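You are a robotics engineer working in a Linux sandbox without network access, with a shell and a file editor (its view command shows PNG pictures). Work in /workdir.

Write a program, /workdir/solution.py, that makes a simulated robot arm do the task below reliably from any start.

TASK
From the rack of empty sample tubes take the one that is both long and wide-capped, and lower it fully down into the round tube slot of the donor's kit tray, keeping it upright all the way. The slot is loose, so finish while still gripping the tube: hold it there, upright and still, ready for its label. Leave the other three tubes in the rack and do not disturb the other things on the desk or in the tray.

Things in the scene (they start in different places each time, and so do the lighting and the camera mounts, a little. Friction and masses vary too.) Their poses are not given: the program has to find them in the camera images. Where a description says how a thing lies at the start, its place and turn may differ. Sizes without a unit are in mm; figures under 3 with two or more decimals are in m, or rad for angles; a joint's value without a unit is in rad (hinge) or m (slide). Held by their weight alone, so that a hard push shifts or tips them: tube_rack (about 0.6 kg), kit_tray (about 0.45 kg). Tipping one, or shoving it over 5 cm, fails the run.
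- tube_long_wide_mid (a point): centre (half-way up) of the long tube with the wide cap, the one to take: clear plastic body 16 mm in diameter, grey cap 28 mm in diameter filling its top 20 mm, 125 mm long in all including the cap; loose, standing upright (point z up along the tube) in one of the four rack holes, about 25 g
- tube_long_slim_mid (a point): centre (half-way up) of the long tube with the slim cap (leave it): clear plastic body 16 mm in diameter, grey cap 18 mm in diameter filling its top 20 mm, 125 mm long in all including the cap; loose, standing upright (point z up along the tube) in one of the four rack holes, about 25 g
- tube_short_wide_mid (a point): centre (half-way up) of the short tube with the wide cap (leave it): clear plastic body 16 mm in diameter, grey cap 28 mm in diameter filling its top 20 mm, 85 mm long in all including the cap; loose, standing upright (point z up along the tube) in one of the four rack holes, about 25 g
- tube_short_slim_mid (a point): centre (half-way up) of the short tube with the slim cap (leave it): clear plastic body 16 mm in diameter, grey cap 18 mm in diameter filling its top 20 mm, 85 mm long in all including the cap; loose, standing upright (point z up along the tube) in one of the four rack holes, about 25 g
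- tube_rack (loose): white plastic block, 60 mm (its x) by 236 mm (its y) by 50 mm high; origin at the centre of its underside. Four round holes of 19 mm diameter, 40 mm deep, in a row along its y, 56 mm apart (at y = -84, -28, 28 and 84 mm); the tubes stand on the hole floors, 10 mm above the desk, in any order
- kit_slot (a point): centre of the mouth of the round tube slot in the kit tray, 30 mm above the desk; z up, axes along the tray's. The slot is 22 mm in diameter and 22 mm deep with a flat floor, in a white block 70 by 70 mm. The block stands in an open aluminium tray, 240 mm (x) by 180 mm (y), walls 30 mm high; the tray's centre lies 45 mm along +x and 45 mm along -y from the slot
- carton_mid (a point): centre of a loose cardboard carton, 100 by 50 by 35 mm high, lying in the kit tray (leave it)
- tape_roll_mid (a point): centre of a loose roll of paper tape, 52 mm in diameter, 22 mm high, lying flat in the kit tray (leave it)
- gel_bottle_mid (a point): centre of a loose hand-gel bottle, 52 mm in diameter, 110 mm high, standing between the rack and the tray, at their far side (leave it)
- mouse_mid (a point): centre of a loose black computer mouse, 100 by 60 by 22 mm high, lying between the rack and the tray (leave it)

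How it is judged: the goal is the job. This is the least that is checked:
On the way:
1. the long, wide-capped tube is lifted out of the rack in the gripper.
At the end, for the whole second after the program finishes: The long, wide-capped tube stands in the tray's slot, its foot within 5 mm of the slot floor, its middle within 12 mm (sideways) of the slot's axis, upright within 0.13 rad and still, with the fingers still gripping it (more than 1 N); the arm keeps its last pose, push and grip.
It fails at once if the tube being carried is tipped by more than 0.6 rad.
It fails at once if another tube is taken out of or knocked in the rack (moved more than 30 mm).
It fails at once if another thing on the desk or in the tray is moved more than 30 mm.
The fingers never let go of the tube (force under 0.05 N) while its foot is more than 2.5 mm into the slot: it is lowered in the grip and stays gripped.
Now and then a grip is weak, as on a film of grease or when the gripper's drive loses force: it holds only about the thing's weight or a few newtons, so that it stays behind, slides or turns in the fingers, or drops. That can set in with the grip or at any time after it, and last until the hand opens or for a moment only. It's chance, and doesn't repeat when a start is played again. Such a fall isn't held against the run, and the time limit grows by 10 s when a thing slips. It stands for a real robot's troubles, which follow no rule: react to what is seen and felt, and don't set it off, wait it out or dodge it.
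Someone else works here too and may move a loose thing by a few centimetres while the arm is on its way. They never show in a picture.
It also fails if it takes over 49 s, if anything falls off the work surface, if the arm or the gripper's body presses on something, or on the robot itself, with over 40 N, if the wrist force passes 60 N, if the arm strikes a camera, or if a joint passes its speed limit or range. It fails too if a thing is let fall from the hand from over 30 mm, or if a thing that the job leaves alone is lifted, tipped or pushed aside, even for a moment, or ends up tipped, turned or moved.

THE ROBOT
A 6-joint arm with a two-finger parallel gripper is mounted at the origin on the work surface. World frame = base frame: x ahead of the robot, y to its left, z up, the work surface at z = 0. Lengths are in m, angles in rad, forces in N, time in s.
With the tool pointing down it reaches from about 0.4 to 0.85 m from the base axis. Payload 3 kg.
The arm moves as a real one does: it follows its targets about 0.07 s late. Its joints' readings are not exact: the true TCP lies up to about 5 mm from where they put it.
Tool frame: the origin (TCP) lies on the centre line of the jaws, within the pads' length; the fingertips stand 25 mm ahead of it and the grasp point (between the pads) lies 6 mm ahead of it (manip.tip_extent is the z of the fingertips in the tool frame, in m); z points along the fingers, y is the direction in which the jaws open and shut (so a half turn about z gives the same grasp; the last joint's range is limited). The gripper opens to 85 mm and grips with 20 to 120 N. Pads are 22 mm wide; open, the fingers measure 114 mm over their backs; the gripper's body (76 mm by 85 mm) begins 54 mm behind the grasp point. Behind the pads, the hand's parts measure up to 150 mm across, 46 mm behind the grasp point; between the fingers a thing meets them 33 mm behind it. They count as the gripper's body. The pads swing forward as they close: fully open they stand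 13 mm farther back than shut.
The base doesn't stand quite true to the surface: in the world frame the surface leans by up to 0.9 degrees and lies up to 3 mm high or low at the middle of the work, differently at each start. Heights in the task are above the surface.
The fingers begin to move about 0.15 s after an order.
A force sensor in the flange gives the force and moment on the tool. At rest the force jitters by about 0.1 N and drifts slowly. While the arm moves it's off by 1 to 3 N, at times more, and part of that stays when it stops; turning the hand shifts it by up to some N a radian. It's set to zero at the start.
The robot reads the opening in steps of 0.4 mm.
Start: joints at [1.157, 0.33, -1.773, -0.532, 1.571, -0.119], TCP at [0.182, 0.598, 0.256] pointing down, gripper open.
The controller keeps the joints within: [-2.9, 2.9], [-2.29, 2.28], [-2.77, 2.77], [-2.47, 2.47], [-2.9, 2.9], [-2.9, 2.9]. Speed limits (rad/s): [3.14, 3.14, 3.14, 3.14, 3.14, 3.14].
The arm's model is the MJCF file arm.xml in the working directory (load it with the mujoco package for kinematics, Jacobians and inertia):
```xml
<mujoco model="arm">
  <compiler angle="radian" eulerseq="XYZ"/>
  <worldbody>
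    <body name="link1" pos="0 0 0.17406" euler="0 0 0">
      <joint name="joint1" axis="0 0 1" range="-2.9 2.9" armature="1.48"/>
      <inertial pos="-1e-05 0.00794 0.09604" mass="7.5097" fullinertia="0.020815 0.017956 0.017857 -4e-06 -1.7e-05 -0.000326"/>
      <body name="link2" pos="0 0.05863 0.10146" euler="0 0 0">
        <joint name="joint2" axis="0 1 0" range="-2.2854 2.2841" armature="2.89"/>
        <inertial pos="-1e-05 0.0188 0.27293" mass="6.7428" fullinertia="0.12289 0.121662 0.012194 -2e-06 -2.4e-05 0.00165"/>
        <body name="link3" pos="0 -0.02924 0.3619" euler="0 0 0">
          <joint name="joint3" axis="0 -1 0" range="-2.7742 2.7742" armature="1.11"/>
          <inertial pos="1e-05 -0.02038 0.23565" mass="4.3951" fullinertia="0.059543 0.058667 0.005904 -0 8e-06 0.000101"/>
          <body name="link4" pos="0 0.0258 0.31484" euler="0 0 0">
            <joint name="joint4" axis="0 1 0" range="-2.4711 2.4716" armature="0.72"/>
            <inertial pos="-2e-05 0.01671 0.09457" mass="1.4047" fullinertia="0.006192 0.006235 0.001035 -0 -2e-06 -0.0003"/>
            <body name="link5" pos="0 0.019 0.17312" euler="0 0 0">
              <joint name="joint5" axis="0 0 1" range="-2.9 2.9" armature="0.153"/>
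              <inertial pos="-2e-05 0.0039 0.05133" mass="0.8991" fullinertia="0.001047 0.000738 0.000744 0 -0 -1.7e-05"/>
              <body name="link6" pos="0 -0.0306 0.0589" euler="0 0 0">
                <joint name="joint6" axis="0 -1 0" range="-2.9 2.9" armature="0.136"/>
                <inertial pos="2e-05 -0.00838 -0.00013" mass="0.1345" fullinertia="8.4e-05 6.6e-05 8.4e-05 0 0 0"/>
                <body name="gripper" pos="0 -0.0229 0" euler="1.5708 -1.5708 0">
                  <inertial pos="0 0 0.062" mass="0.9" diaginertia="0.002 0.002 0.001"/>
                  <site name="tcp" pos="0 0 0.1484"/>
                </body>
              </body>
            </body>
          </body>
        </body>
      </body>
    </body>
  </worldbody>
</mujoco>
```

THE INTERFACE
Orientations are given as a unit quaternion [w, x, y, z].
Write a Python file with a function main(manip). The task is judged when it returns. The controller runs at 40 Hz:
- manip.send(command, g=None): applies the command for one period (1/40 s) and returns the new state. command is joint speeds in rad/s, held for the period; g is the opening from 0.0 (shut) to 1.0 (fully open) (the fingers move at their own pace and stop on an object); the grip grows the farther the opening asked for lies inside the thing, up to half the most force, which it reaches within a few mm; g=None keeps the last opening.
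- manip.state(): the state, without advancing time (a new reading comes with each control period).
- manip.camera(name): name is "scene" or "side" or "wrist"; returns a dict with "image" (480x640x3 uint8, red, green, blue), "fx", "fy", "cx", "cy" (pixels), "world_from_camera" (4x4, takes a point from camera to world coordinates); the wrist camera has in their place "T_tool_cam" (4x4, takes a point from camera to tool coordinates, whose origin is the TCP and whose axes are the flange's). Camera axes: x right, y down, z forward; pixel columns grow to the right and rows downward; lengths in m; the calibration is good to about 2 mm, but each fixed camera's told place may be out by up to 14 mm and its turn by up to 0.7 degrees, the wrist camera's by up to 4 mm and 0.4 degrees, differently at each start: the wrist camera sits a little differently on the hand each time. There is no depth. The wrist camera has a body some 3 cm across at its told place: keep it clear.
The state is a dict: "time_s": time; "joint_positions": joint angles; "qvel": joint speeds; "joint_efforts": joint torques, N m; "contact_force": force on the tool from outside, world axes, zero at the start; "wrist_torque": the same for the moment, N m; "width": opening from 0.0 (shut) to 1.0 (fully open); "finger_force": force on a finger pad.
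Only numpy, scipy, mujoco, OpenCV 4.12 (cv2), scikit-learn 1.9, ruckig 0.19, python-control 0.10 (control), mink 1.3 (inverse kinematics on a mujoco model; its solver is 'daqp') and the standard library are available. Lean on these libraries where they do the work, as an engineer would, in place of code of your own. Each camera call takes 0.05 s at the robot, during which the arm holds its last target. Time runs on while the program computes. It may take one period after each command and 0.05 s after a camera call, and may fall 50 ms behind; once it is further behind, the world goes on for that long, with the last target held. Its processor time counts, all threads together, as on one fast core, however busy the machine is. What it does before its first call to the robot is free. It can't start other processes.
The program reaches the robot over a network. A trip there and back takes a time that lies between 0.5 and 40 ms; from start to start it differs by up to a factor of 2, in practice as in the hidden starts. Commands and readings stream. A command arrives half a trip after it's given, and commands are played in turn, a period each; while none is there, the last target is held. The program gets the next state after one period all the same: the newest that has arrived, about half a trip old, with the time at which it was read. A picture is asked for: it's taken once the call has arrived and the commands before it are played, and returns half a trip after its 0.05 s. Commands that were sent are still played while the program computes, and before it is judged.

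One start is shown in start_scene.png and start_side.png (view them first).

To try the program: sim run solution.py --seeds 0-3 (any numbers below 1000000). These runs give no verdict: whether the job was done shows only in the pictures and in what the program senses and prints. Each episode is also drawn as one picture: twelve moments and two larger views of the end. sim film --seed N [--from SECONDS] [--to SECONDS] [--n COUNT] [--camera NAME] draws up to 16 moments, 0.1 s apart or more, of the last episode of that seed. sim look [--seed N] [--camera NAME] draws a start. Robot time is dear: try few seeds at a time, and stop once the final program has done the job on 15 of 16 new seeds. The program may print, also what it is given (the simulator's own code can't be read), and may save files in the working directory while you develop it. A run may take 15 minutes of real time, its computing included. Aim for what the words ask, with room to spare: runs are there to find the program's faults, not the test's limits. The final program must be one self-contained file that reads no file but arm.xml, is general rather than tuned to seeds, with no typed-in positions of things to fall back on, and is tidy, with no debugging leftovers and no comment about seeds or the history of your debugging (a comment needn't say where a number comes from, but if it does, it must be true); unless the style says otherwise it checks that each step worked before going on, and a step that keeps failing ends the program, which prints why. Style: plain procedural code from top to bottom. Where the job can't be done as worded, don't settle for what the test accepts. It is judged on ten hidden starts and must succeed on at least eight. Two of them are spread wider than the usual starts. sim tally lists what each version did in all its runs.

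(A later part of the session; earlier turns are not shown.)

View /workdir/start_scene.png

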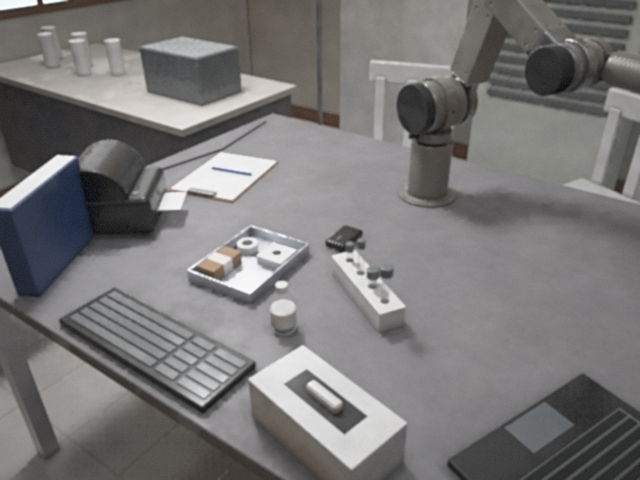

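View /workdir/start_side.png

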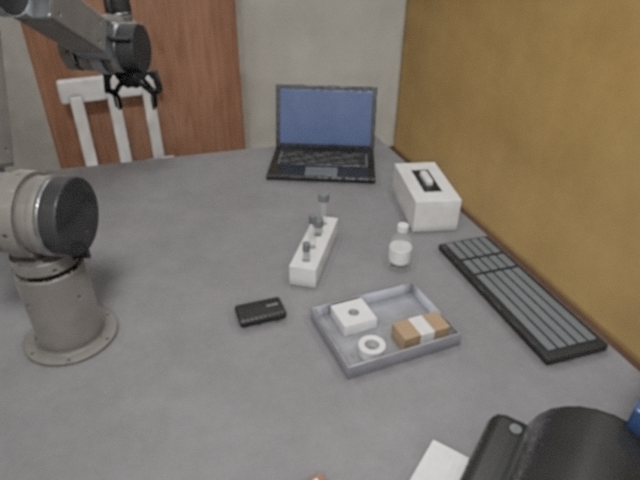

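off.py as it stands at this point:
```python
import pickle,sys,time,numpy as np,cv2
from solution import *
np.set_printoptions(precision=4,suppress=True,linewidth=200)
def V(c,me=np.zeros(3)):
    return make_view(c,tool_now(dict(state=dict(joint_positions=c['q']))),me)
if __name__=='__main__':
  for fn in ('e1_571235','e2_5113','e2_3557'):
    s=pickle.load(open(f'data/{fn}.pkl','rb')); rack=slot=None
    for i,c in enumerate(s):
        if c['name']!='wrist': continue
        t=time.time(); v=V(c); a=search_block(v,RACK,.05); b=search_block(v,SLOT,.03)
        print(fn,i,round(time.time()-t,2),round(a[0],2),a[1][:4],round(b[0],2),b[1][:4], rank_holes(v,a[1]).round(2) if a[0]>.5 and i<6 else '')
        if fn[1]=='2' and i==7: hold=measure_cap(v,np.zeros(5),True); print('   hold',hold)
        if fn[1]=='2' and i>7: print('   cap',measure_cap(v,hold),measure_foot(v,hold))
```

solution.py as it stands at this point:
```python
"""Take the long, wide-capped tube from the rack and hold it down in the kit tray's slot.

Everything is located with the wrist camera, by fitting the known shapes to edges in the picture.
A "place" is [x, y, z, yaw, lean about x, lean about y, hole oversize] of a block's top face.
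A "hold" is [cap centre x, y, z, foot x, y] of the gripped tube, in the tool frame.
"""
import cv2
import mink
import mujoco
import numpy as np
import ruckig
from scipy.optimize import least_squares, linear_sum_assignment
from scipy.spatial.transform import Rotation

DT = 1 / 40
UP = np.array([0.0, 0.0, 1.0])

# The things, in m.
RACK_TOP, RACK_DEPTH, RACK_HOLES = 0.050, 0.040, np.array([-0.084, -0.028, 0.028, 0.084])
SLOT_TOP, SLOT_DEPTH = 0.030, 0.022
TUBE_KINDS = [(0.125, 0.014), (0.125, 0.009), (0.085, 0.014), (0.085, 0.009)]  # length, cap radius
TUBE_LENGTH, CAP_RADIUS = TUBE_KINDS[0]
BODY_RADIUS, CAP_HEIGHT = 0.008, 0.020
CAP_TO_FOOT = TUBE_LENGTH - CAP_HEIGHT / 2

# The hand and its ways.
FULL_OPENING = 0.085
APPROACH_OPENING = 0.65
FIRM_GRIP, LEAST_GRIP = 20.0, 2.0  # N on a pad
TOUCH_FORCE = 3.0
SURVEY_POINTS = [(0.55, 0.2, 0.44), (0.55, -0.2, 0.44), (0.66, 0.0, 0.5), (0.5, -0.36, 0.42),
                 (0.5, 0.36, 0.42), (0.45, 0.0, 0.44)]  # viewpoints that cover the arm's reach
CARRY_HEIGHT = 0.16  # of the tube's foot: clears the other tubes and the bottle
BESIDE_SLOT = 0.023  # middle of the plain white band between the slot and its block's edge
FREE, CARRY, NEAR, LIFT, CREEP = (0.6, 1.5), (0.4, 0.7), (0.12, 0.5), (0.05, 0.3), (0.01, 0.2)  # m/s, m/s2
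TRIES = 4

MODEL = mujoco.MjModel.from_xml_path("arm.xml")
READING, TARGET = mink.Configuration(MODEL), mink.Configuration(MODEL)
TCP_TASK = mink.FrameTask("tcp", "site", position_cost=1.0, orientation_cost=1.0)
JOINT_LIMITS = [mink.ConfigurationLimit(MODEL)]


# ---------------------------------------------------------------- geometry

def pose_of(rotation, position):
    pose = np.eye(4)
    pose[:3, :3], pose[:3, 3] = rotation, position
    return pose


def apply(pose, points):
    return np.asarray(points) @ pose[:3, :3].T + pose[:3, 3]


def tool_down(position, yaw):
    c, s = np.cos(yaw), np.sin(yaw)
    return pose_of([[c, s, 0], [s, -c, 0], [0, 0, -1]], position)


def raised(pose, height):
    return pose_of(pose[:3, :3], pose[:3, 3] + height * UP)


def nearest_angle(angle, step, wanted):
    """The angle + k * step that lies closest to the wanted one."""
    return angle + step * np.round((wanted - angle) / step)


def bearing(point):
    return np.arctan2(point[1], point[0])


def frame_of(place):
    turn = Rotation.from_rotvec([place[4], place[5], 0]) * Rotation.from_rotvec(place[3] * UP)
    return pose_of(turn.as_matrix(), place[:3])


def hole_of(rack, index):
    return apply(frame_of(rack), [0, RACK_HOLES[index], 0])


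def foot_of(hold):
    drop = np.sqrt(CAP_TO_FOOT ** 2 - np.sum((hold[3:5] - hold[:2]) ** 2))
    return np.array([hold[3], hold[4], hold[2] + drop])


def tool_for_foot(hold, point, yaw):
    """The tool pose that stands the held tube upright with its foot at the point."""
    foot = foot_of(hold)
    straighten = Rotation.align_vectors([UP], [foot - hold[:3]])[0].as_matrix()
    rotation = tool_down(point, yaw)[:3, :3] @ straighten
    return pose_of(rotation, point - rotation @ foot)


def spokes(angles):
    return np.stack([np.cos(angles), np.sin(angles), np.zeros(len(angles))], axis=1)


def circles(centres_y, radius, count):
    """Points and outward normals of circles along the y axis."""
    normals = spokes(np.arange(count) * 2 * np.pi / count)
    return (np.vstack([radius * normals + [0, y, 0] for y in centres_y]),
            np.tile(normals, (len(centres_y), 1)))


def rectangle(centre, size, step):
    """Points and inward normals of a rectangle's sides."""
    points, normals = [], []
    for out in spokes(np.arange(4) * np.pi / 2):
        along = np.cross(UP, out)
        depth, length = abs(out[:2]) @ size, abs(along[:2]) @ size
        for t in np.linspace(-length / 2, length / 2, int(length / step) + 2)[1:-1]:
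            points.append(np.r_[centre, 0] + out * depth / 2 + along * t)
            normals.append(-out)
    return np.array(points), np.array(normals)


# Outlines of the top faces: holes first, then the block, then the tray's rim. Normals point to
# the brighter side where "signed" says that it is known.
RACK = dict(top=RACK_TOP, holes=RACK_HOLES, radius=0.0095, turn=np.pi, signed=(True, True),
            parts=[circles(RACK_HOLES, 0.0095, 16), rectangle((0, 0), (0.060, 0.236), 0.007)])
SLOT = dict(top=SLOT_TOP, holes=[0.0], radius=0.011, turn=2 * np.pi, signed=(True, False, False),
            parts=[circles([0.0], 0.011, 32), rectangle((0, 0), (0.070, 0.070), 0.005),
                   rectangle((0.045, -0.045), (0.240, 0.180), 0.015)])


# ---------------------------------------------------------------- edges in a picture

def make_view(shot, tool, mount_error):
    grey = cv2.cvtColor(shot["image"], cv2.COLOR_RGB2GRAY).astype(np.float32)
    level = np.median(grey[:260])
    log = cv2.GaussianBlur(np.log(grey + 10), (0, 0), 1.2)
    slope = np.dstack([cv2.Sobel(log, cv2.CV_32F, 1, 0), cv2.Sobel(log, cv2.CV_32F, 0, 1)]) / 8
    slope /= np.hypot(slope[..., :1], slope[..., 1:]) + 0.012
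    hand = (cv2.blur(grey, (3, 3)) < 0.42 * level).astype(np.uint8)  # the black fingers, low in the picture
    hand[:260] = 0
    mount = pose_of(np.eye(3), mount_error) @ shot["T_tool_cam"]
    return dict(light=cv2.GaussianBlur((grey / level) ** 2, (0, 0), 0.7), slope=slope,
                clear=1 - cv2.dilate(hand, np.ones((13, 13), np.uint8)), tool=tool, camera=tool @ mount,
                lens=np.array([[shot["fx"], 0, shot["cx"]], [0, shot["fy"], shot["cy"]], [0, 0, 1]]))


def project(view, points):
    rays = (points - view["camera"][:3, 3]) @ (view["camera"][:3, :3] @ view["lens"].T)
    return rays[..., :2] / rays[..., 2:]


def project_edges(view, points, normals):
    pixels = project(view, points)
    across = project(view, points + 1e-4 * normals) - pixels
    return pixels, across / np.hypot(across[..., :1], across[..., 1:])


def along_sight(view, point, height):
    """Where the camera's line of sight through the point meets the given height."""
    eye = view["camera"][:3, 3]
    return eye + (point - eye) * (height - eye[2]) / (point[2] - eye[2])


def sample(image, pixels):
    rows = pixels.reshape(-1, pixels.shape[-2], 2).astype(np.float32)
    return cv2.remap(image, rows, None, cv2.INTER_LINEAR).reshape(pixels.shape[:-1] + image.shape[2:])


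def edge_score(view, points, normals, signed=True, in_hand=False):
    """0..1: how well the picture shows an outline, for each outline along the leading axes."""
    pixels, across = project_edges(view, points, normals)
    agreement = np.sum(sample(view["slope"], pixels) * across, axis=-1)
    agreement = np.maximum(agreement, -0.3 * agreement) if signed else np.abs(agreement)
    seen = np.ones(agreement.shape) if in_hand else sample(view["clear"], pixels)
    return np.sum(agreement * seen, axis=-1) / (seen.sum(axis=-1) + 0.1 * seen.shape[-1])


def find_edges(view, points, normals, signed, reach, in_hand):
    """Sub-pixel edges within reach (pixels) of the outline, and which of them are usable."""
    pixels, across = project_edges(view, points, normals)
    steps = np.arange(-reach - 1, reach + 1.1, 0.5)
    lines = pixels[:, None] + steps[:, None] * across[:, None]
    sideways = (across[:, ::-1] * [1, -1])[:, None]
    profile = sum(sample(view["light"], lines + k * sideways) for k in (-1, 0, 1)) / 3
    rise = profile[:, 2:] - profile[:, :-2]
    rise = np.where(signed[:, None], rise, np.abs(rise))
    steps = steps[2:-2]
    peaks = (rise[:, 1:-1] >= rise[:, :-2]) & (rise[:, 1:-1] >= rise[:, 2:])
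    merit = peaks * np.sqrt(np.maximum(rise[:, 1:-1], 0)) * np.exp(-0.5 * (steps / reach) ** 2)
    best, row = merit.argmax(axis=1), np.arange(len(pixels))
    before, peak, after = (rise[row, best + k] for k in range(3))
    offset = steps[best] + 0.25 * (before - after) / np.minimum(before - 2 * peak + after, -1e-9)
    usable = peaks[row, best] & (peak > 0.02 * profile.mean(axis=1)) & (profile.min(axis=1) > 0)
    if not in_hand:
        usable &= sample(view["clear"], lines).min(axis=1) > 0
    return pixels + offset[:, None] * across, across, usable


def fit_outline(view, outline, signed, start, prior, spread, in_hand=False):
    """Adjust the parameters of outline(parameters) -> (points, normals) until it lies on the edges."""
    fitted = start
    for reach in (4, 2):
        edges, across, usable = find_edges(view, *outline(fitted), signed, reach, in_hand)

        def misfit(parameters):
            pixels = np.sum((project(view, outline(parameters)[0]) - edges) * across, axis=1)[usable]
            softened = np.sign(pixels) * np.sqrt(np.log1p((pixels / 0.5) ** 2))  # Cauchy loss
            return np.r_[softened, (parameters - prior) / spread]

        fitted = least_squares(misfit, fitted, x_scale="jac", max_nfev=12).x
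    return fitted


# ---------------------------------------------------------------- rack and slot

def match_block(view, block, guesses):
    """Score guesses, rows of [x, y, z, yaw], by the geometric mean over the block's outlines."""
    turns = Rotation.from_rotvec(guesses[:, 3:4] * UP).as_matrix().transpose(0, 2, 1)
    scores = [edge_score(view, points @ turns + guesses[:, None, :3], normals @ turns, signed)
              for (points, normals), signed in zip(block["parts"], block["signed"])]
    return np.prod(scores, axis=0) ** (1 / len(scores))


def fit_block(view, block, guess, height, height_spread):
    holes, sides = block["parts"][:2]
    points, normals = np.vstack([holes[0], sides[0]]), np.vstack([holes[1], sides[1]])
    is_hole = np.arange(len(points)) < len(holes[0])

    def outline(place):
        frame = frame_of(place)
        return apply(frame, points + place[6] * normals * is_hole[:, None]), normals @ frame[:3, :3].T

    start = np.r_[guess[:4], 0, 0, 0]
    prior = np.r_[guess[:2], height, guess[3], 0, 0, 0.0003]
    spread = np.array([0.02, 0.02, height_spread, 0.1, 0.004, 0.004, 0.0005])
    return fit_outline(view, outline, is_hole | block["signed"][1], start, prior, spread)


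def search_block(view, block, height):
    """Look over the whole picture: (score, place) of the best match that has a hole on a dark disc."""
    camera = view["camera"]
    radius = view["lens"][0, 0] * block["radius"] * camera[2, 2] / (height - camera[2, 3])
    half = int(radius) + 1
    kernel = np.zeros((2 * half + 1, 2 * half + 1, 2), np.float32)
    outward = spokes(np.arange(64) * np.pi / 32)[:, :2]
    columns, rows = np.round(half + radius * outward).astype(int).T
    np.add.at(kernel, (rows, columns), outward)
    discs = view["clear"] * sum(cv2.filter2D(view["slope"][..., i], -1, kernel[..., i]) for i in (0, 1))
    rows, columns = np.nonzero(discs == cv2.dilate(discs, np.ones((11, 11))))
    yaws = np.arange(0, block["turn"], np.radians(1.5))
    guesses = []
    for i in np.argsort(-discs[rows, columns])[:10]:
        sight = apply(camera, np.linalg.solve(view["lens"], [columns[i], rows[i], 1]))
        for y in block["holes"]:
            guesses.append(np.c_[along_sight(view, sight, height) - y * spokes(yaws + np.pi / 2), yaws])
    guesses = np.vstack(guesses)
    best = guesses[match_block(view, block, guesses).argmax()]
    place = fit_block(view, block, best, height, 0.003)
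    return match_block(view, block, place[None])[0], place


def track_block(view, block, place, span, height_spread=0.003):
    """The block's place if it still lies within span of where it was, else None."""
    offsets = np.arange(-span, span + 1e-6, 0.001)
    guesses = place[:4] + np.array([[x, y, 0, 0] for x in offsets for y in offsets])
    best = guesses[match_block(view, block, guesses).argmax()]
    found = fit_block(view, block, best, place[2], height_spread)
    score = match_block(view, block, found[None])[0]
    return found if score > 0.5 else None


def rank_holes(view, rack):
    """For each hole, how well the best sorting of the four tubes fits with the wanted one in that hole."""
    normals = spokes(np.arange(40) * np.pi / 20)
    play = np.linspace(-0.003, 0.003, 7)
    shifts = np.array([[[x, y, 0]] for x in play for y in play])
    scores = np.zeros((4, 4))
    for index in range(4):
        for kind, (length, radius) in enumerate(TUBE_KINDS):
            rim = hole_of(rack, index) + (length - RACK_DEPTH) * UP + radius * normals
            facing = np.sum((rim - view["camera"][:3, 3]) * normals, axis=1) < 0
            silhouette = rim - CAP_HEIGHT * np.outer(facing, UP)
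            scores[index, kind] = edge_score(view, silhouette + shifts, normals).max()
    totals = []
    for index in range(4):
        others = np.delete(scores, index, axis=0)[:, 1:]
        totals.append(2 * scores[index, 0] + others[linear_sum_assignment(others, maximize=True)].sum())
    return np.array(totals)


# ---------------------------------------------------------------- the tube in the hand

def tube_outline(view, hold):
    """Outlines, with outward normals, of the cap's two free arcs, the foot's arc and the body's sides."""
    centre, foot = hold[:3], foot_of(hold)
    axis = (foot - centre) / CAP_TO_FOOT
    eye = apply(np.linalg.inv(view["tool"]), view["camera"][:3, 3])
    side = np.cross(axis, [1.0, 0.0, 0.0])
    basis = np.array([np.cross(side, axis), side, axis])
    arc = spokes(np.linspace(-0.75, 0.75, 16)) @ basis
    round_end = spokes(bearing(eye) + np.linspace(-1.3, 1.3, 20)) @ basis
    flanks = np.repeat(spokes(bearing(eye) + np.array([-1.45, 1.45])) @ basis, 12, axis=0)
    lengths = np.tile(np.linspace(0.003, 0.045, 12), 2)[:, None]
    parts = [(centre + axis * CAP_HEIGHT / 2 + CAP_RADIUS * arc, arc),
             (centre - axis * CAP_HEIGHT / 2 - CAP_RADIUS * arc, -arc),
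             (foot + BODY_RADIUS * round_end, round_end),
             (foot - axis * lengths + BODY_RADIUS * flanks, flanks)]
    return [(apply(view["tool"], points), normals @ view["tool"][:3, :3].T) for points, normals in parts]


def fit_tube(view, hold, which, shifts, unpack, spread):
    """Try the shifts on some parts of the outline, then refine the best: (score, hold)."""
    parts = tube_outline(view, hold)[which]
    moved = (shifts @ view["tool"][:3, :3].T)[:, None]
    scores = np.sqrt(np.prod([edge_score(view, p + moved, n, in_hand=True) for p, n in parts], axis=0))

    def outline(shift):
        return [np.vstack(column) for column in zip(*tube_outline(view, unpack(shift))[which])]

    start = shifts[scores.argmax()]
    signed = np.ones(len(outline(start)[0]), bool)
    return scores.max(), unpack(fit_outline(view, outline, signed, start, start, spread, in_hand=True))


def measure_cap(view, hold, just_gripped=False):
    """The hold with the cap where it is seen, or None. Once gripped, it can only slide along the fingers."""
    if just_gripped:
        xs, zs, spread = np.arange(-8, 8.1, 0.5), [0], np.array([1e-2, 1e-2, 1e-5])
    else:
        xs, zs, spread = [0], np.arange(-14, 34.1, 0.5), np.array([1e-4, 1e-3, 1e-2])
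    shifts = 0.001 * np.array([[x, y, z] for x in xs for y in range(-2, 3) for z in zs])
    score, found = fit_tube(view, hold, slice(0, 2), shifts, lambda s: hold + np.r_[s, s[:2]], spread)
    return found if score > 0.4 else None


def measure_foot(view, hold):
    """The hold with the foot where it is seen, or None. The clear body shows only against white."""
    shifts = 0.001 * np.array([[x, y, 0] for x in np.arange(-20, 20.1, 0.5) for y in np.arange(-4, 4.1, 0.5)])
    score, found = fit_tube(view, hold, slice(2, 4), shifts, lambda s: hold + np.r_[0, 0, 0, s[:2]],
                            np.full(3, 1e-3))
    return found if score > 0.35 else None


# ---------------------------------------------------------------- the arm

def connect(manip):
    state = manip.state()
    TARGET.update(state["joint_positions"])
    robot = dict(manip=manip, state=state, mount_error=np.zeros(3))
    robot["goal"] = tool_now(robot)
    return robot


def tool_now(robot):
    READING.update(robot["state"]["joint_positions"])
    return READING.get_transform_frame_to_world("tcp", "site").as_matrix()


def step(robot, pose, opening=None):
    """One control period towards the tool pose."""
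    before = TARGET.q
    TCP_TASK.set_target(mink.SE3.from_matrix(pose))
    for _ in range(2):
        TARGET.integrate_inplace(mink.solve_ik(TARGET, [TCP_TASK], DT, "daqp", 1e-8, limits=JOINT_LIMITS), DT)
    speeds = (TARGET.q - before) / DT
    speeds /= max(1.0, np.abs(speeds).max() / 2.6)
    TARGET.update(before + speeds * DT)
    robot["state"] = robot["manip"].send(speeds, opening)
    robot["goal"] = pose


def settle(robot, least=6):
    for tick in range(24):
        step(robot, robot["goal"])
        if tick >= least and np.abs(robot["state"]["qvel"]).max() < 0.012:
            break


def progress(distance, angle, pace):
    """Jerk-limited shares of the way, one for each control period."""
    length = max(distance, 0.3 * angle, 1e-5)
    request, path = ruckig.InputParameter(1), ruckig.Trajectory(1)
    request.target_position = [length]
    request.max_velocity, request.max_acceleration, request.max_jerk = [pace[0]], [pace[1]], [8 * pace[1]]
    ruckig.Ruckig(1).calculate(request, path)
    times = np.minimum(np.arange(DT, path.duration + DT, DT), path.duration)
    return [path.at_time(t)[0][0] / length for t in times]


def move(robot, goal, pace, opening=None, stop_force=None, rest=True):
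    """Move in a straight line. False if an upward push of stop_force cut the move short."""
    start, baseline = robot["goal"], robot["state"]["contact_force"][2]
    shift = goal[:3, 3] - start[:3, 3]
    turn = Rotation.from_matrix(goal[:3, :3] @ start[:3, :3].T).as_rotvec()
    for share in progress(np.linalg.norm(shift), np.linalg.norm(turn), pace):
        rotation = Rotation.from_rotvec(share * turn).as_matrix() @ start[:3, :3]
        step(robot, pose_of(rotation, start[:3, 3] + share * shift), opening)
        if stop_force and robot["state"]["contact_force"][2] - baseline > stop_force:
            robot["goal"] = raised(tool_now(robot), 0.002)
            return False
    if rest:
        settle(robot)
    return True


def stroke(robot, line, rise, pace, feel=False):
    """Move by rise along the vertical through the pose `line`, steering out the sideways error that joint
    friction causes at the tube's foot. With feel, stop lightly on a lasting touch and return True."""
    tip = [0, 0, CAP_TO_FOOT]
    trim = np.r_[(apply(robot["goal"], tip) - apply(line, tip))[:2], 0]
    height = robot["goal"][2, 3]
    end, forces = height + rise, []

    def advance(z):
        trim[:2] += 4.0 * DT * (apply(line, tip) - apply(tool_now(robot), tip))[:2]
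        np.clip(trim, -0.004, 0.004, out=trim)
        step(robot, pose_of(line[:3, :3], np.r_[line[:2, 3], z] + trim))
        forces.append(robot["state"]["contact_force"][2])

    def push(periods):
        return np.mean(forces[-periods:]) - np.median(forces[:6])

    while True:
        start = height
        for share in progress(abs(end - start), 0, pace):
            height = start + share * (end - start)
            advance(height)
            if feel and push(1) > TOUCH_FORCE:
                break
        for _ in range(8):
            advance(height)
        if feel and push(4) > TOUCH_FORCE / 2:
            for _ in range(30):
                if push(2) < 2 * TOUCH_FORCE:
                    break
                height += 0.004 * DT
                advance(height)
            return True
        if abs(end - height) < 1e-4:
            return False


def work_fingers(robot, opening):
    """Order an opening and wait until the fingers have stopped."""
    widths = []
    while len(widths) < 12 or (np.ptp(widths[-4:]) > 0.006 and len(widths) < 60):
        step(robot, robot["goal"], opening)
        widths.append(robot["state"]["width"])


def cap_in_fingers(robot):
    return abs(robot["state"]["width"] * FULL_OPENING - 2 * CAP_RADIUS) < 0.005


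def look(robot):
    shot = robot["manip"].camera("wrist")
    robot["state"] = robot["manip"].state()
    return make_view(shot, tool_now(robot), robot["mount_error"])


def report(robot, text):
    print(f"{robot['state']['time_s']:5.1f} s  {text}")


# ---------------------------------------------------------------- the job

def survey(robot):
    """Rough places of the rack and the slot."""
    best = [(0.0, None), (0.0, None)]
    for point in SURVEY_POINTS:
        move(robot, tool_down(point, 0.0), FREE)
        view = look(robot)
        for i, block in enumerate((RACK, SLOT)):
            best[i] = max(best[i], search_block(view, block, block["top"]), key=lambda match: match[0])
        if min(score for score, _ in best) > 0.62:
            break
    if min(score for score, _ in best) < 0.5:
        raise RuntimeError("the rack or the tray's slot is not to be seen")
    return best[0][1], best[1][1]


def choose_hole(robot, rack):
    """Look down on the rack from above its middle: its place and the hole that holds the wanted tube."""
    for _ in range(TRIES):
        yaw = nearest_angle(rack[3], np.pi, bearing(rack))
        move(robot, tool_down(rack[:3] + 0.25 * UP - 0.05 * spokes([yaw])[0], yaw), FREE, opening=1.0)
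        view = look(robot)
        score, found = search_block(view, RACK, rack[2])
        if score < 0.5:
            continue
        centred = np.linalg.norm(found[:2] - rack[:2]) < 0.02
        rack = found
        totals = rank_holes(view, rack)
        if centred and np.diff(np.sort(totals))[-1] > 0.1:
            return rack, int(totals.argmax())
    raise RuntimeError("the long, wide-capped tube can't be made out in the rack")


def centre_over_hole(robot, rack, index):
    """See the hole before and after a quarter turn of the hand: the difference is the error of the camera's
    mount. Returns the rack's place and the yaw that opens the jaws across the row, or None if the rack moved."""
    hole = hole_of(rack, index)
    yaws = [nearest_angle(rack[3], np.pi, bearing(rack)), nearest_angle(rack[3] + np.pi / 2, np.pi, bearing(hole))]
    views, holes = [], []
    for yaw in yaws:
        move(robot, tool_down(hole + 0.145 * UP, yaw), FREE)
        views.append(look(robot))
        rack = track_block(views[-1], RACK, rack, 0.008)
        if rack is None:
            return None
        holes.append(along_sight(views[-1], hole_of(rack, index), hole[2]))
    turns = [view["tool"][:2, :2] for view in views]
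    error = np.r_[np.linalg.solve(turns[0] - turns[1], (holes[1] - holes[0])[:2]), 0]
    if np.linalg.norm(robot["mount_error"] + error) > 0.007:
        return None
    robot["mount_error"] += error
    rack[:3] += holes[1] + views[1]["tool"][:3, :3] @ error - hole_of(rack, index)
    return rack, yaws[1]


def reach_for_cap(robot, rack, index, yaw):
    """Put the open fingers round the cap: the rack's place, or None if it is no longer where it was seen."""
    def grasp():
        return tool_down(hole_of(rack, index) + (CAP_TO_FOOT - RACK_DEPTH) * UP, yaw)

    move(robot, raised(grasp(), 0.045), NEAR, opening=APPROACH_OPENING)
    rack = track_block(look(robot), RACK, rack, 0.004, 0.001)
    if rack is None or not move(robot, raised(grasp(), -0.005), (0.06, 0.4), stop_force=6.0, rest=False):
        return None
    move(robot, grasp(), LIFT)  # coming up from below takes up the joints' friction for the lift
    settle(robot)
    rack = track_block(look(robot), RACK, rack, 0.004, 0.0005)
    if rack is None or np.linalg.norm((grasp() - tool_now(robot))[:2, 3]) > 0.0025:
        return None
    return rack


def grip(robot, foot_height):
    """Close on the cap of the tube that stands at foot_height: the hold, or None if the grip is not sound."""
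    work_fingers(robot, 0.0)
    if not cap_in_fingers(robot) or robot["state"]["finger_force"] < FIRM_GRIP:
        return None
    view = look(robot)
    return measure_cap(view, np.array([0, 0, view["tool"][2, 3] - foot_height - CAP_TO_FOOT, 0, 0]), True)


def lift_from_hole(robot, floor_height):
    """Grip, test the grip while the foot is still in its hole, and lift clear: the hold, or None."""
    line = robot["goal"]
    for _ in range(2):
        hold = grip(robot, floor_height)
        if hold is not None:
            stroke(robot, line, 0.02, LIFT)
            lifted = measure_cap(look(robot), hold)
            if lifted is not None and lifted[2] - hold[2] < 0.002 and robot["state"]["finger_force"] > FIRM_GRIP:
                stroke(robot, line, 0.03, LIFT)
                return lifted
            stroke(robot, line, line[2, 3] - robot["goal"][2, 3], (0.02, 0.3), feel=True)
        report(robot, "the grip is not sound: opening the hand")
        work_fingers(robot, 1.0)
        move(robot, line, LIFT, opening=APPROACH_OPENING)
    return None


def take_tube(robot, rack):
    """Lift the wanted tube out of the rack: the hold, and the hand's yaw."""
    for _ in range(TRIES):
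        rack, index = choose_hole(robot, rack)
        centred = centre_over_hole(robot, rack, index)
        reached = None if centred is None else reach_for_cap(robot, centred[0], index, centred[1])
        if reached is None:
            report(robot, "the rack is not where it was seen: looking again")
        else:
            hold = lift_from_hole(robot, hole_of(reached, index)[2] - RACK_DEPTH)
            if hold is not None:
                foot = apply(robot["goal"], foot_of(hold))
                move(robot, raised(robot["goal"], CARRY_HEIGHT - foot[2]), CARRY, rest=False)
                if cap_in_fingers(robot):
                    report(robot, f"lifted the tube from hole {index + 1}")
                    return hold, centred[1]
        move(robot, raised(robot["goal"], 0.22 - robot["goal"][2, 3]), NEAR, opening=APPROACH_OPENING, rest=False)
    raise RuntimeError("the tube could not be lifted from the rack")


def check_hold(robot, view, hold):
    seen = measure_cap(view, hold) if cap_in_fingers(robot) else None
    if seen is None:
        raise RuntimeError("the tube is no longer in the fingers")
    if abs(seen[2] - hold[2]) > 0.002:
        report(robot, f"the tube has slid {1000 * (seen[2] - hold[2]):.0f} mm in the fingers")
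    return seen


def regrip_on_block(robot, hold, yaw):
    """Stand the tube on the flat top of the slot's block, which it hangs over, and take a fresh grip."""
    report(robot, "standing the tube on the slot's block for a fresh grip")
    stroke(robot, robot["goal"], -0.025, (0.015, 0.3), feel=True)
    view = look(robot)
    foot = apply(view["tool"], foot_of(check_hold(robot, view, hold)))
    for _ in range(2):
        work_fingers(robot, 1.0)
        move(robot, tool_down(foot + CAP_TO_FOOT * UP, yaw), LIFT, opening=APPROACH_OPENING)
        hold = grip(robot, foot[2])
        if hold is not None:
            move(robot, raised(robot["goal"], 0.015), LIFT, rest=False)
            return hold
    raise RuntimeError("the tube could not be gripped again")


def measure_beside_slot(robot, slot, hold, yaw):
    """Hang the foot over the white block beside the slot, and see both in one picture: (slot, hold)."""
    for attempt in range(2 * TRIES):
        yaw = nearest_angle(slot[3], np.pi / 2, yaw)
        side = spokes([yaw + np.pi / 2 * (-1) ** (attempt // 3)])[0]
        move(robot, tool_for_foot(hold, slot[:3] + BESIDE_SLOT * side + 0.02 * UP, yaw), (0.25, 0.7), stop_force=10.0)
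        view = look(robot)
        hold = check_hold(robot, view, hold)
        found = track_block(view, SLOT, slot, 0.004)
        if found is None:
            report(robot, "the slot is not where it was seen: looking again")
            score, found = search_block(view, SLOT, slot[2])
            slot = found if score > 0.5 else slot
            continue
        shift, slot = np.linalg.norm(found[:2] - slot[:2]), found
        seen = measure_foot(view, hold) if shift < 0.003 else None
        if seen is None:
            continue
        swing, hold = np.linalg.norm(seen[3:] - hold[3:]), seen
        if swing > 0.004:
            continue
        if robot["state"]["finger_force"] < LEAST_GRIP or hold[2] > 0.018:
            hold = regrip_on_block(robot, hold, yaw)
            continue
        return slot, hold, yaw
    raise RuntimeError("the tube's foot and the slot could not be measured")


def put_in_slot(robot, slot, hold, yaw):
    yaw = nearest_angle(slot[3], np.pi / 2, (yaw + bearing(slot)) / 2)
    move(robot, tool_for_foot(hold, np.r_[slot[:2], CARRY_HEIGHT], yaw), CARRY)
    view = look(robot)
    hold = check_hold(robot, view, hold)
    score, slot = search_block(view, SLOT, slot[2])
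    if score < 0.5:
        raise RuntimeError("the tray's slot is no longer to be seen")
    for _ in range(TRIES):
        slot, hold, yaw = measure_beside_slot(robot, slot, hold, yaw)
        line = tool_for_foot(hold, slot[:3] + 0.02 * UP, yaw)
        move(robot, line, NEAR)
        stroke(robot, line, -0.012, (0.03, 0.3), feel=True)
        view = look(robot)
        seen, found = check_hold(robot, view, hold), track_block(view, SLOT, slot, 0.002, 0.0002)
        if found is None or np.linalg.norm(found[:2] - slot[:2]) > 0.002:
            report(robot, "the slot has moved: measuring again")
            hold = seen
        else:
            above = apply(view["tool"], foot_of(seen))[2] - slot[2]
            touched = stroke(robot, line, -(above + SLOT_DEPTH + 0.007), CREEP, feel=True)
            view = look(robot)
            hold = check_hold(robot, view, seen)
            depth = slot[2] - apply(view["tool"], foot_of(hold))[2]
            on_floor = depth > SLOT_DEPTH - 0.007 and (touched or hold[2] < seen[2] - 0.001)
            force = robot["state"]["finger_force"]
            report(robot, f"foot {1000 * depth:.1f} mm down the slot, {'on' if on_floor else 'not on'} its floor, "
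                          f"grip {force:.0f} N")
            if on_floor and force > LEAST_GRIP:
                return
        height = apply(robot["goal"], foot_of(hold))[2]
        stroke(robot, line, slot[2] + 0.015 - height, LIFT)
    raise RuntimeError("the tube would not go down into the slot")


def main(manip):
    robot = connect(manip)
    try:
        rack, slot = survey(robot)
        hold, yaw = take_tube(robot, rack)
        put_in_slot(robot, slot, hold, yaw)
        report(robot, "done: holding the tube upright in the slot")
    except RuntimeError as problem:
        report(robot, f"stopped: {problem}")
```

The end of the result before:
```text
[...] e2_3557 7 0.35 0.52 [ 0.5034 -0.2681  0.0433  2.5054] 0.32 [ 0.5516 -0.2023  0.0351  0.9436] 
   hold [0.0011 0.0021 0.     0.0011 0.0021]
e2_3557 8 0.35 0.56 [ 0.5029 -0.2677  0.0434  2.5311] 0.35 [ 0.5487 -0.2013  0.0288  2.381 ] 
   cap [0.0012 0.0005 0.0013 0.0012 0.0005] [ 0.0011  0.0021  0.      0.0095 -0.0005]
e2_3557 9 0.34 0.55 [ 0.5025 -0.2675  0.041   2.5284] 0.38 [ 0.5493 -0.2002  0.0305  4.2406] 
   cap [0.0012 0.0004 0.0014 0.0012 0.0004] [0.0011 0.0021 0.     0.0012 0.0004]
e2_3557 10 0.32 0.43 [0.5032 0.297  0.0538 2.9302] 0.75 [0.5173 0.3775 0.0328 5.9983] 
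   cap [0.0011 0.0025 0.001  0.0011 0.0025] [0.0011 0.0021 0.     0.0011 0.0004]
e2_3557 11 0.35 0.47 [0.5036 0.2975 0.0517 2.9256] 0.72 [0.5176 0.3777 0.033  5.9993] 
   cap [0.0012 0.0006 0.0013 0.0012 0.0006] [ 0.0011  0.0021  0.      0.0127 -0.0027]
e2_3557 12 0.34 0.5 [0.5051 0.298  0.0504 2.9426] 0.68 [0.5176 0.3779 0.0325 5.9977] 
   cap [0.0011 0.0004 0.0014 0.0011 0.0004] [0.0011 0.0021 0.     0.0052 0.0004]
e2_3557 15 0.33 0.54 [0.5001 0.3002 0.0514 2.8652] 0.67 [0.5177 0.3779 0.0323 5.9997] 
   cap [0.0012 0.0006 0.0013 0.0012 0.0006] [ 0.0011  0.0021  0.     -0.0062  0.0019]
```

```bash
cd /workdir; cat > off2.py <<'E'
from off import *
rows=[]
for fn in ('e2_5113','e2_3557'):
    s=pickle.load(open(f'data/{fn}.pkl','rb')); hold=measure_cap(V(s[7]),np.zeros(5),True); row=[]
    for i in (7,8,10,12,15):
        v=V(s[i]); im=cv2.resize(s[i]['image'][190:420,255:365,::-1],None,fx=3,fy=3,interpolation=cv2.INTER_CUBIC)
        P=tube_outline(v,hold)
        for p,n in P:
            for u in (project(v,p)-[255,190]+.5)*3: cv2.circle(im,tuple(int(a) for a in u),1,(0,0,255),-1)
        for p,n in P[:2]: print(fn,i,edge_score(v,p+(np.arange(-12,6)[:,None]*[0,0,-.001])[:,None],n,in_hand=True).round(2))
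        row.append(im)
    rows.append(np.hstack(row))
cv2.imwrite('v.png',np.vstack(rows))
E
python off2.py
```

View /workdir/v.png

```text
e2_5113 7 [0.15 0.21 0.48 0.69 0.76 0.78 0.74 0.61 0.4  0.21 0.16 0.15 0.16 0.17 0.18 0.17 0.16 0.17]
e2_5113 7 [0.16 0.28 0.3  0.17 0.21 0.2  0.18 0.1  0.07 0.05 0.21 0.75 0.84 0.81 0.3  0.2  0.16 0.11]
e2_5113 8 [0.13 0.17 0.44 0.67 0.77 0.79 0.77 0.7  0.54 0.31 0.16 0.11 0.12 0.13 0.15 0.15 0.15 0.13]
e2_5113 8 [0.16 0.29 0.28 0.18 0.26 0.26 0.25 0.24 0.15 0.09 0.2  0.47 0.8  0.79 0.28 0.19 0.16 0.12]
e2_5113 10 [0.11 0.17 0.39 0.65 0.76 0.77 0.71 0.47 0.33 0.23 0.11 0.26 0.38 0.44 0.46 0.34 0.33 0.32]
e2_5113 10 [0.2  0.3  0.3  0.17 0.2  0.18 0.14 0.08 0.05 0.07 0.22 0.76 0.83 0.73 0.25 0.22 0.22 0.2 ]
e2_5113 12 [0.12 0.18 0.44 0.66 0.76 0.78 0.74 0.62 0.33 0.15 0.12 0.09 0.1  0.12 0.13 0.13 0.12 0.12]
e2_5113 12 [0.17 0.27 0.26 0.18 0.21 0.19 0.15 0.08 0.06 0.08 0.31 0.76 0.83 0.68 0.22 0.16 0.14 0.12]
e2_5113 15 [0.12 0.24 0.52 0.67 0.74 0.72 0.51 0.33 0.2  0.1  0.05 0.07 0.11 0.14 0.17 0.18 0.17 0.15]
e2_5113 15 [0.18 0.29 0.3  0.18 0.2  0.17 0.15 0.09 0.07 0.05 0.42 0.79 0.83 0.61 0.22 0.16 0.14 0.14]
e2_3557 7 [0.14 0.22 0.28 0.34 0.41 0.45 0.53 0.61 0.66 0.65 0.58 0.5  0.4  0.26 0.25 0.24 0.22 0.2 ]
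e2_3557 7 [0.13 0.19 0.18 0.2  0.24 0.24 0.17 0.18 0.15 0.12 0.12 0.26 0.49 0.69 0.63 0.49 0.4  0.24]
e2_3557 8 [0.17 0.23 0.28 0.28 0.27 0.39 0.51 0.62 0.69 0.73 0.68 0.56 0.42 0.29 0.24 0.22 0.19 0.15]
e2_3557 8 [0.11 0.16 0.2  0.22 0.24 0.22 0.18 0.2  0.18 0.13 0.1  0.23 0.42 0.6  0.6  0.47 0.37 0.25]
e2_3557 10 [0.19 0.25 0.29 0.27 0.3  0.43 0.53 0.62 0.67 0.64 0.56 0.44 0.37 0.27 0.18 0.18 0.19 0.19]
e2_3557 10 [0.2  0.21 0.26 0.22 0.24 0.37 0.17 0.21 0.17 0.12 0.07 0.2  0.47 0.72 0.74 0.56 0.45 0.27]
e2_3557 12 [0.12 0.25 0.33 0.31 0.3  0.4  0.53 0.64 0.7  0.66 0.57 0.53 0.47 0.33 0.24 0.21 0.16 0.14]
e2_3557 12 [0.19 0.29 0.23 0.2  0.24 0.35 0.17 0.17 0.2  0.15 0.09 0.27 0.5  0.61 0.67 0.5  0.43 0.25]
e2_3557 15 [0.13 0.22 0.28 0.31 0.4  0.48 0.63 0.69 0.7  0.65 0.54 0.46 0.37 0.25 0.23 0.21 0.18 0.16]
e2_3557 15 [0.16 0.27 0.28 0.2  0.24 0.34 0.18 0.18 0.15 0.19 0.09 0.34 0.4  0.67 0.71 0.42 0.39 0.26]
```

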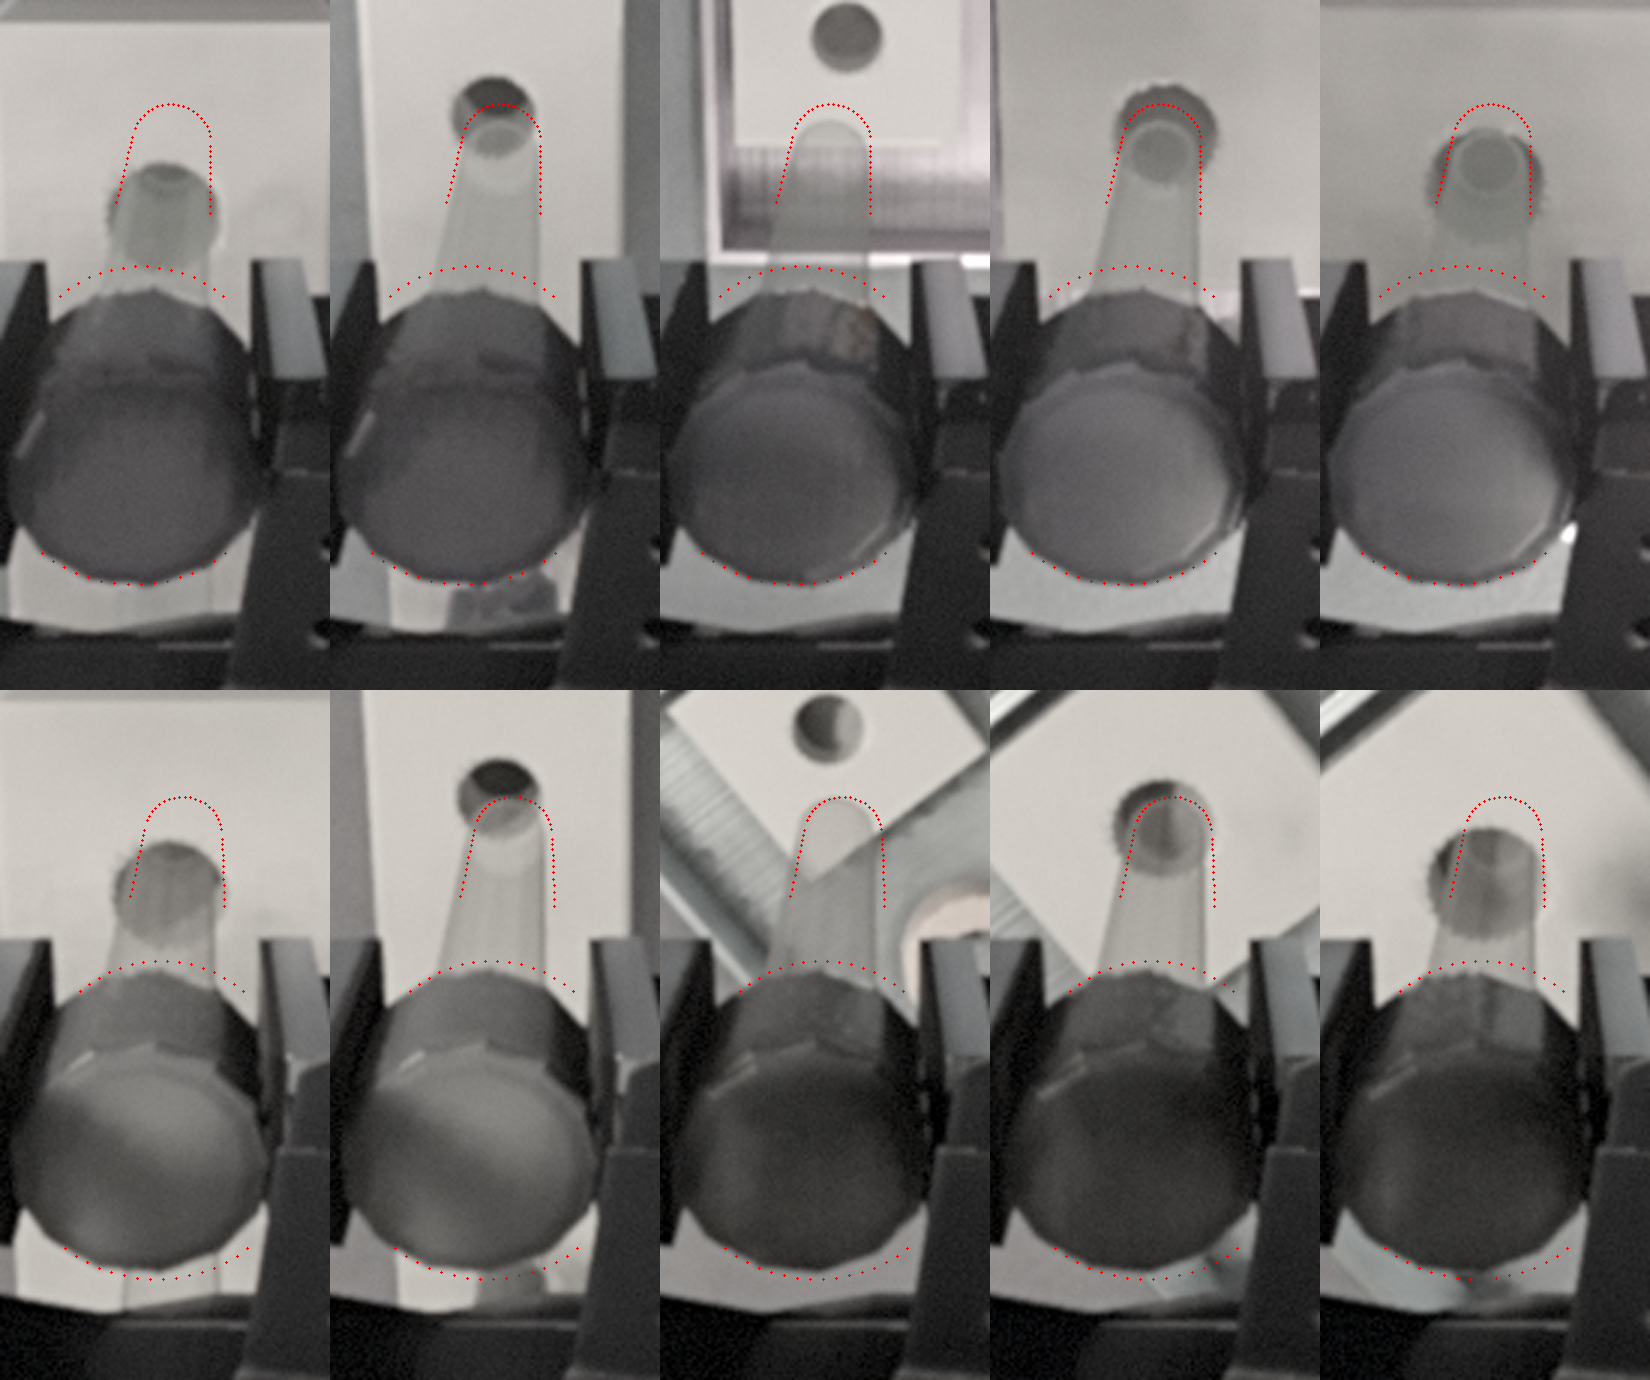

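```bash
cd /workdir; python - <<'E'
s=open('solution.py').read()
def rep(a,b,n=1):
    global s
    assert s.count(a)>=1,a
    s=s.replace(a,b)
rep("TUBE_LENGTH - CAP_HEIGHT / 2\n","TUBE_LENGTH - CAP_HEIGHT / 2\nCAP_OUTLINE_RADIUS = 0.0127  # seen at a slant, the cap's rounded edges make it look smaller\n")
rep("CAP_RADIUS * arc","CAP_OUTLINE_RADIUS * arc")
rep("""        xs, zs, spread = np.arange(-8, 8.1, 0.5), [0], np.array([1e-2, 1e-2, 1e-5])
    else:
        xs, zs, spread = [0], np.arange(-14, 34.1, 0.5), np.array([1e-4, 1e-3, 1e-2])
    shifts = 0.001 * np.array([[x, y, z] for x in xs for y in range(-2, 3) for z in zs])
""","""        shifts = 0.001 * np.array([[x, y, 0] for x in np.arange(-8, 8.1, 0.5) for y in (-1, 0, 1)])
        spread = np.array([1e-3, 3e-4, 1e-6])
    else:
        shifts = 0.001 * np.outer(np.arange(-14, 34.1, 0.5), UP)
        spread = np.array([1e-6, 1e-6, 1e-3])
""")
rep('''def rank_holes(''','''def track_hole(view, rack, index, span, height_spread):
    """Track the rack by its outline and one hole only, as caps hide the others from close by."""
    block = dict(RACK, parts=[circles([RACK_HOLES[index]], RACK["radius"], 32), RACK["parts"][1]])
    return track_block(view, block, rack, span, height_spread)


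def rank_holes(''')
rep("track_block(views[-1], RACK, rack, 0.008)","track_hole(views[-1], rack, index, 0.008, 0.001)")
rep("track_block(look(robot), RACK, rack, 0.004, 0.001)","track_hole(look(robot), rack, index, 0.004, 0.0005)")
rep("track_block(look(robot), RACK, rack, 0.004, 0.0005)","track_hole(look(robot), rack, index, 0.004, 0.0005)")
open('solution.py','w').write(s)
E
cat > wrap.py <<'E'

# ---- development recorder
import pickle, zlib, traceback
_main=main; _notes=[]
np.set_printoptions(precision=4,suppress=True,linewidth=200)
def _spy(name,fmt):
    f=globals()[name]
    def g(*a,**k):
        r=f(*a,**k); _notes.append((len(_P.shots)-1,name,fmt(r,a))); return r
    globals()[name]=g
class _Proxy:
    def __init__(s,m): s.m=m; s.shots=[]; s.log=[]
    def state(s): return s.m.state()
    def send(s,v,g=None):
        r=s.m.send(v,_tamper(s,g)); s.log.append(dict(r,cmd=TARGET.q)); return r
    def camera(s,n):
        c=s.m.camera(n); st=s.m.state(); s.shots.append(dict(c,name=n,q=st['joint_positions'],s=st)); return c
def _tamper(p,g): return g
_cp=lambda r,a: None if r is None else r.copy()
_spy('search_block',lambda r,a:(round(r[0],2),r[1][:4].copy()))
_spy('track_block',lambda r,a:None if r is None else (round(match_block(a[0],a[1],r[None])[0],2),r.copy()))
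_spy('rank_holes',_cp); _spy('fit_tube',lambda r,a:(round(r[0],2),r[1]*1e3))
def main(manip):
    global _P
    _P=_Proxy(manip); cn=connect; R=[]
    globals()['connect']=lambda m:(R.append(cn(m)),R[0])[1]
    try: _main(_P)
    except Exception: traceback.print_exc()
    nm='data/r%04d'%(zlib.crc32(_P.shots[0]['image'].tobytes())%10000); print(nm,'mount',R[0]['mount_error']*1e3)
    pickle.dump(_P.shots,open(nm+'.pkl','wb')); pickle.dump((_P.log,_notes,R[0]['mount_error']),open(nm+'.log','wb'))
E
cat > notes.py <<'E'
import pickle,sys,numpy as np
np.set_printoptions(precision=4,suppress=True,linewidth=200)
for f in sys.argv[1:]:
    L,N,_=pickle.load(open(f'data/{f}.log','rb')); S=pickle.load(open(f'data/{f}.pkl','rb')); print(f)
    for n in N: print('  %.1f'%S[n[0]]['s']['time_s'],n[0],n[1],*(n[2] if isinstance(n[2],tuple) else [n[2]]))
E
python off.py | grep -A1 -E "hold|cap" | grep -E "hold|cap"; cat solution.py wrap.py > dev.py; sim run dev.py --seeds 6-7
```

```text
   hold [ 0.0003 -0.0006  0.      0.0003 -0.0006]
   cap [ 0.0003 -0.0006  0.0002  0.0003 -0.0006] [ 0.0003 -0.0006  0.      0.0079 -0.0017]
   cap [ 0.0003 -0.0006  0.0001  0.0003 -0.0006] [ 0.0003 -0.0006  0.     -0.0014 -0.0005]
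   cap [ 0.0003 -0.0006 -0.0001  0.0003 -0.0006] [ 0.0003 -0.0006  0.     -0.0015 -0.0005]
   cap [ 0.0003 -0.0006 -0.0002  0.0003 -0.0006] [ 0.0003 -0.0006  0.      0.0127  0.0021]
   cap [ 0.0003 -0.0006 -0.0001  0.0003 -0.0006] [ 0.0003 -0.0006  0.      0.0061  0.0013]
   cap [ 0.0003 -0.0006 -0.0002  0.0003 -0.0006] [ 0.0003 -0.0006  0.     -0.0044  0.0019]
   hold [ 0.0009  0.     -0.      0.0009  0.    ]
   cap [ 0.0009  0.     -0.0001  0.0009  0.    ] [ 0.0009  0.     -0.      0.0095 -0.0005]
   cap [ 0.0009  0.     -0.0001  0.0009  0.    ] [ 0.0009  0.     -0.      0.0011  0.0007]
   cap [ 0.0009  0.     -0.      0.0009  0.    ] [ 0.0009  0.     -0.      0.0011  0.0007]
   cap [ 0.0009  0.     -0.0001  0.0009  0.    ] [ 0.0009  0.     -0.      0.0126 -0.0026]
   cap [ 0.0009  0.     -0.0001  0.0009  0.    ] [ 0.0009  0.     -0.      0.0051  0.001 ]
   cap [ 0.0009  0.     -0.0001  0.0009  0.    ] [ 0.0009  0.     -0.     -0.0056  0.0011]
seed 6: ran (24.51 s, 0.64 s of it while the program computed)
  peaks (forces smoothed over 0.04 s; joint_speed as a share of its limit): {'wrist_N': 23.46, 'joint_speed': 0.63}
  printed:
     14.2 s  lifted the tube from hole 1
     23.2 s  foot 20.4 mm down the slot, on its floor, grip 59 N
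     23.2 s  done: holding the tube upright in the slot
    data/r7545 mount [ 1.1976 -0.8933  0.    ]
seed 7: ran (23.32 s, 0.42 s of it while the program computed)
  peaks (forces smoothed over 0.04 s; joint_speed as a share of its limit): {'wrist_N': 29.11, 'joint_speed': 0.63}
  printed:
     12.4 s  lifted the tube from hole 2
     22.0 s  foot 23.7 mm down the slot, on its floor, grip 60 N
     22.0 s  done: holding the tube upright in the slot
    data/r6923 mount [1.3138 1.398  0.    ]
seed 6 drawn, picture: /workdir/pics/film_7_6.png
seed 7 drawn, picture: /workdir/pics/film_7_7.png
2 run
```

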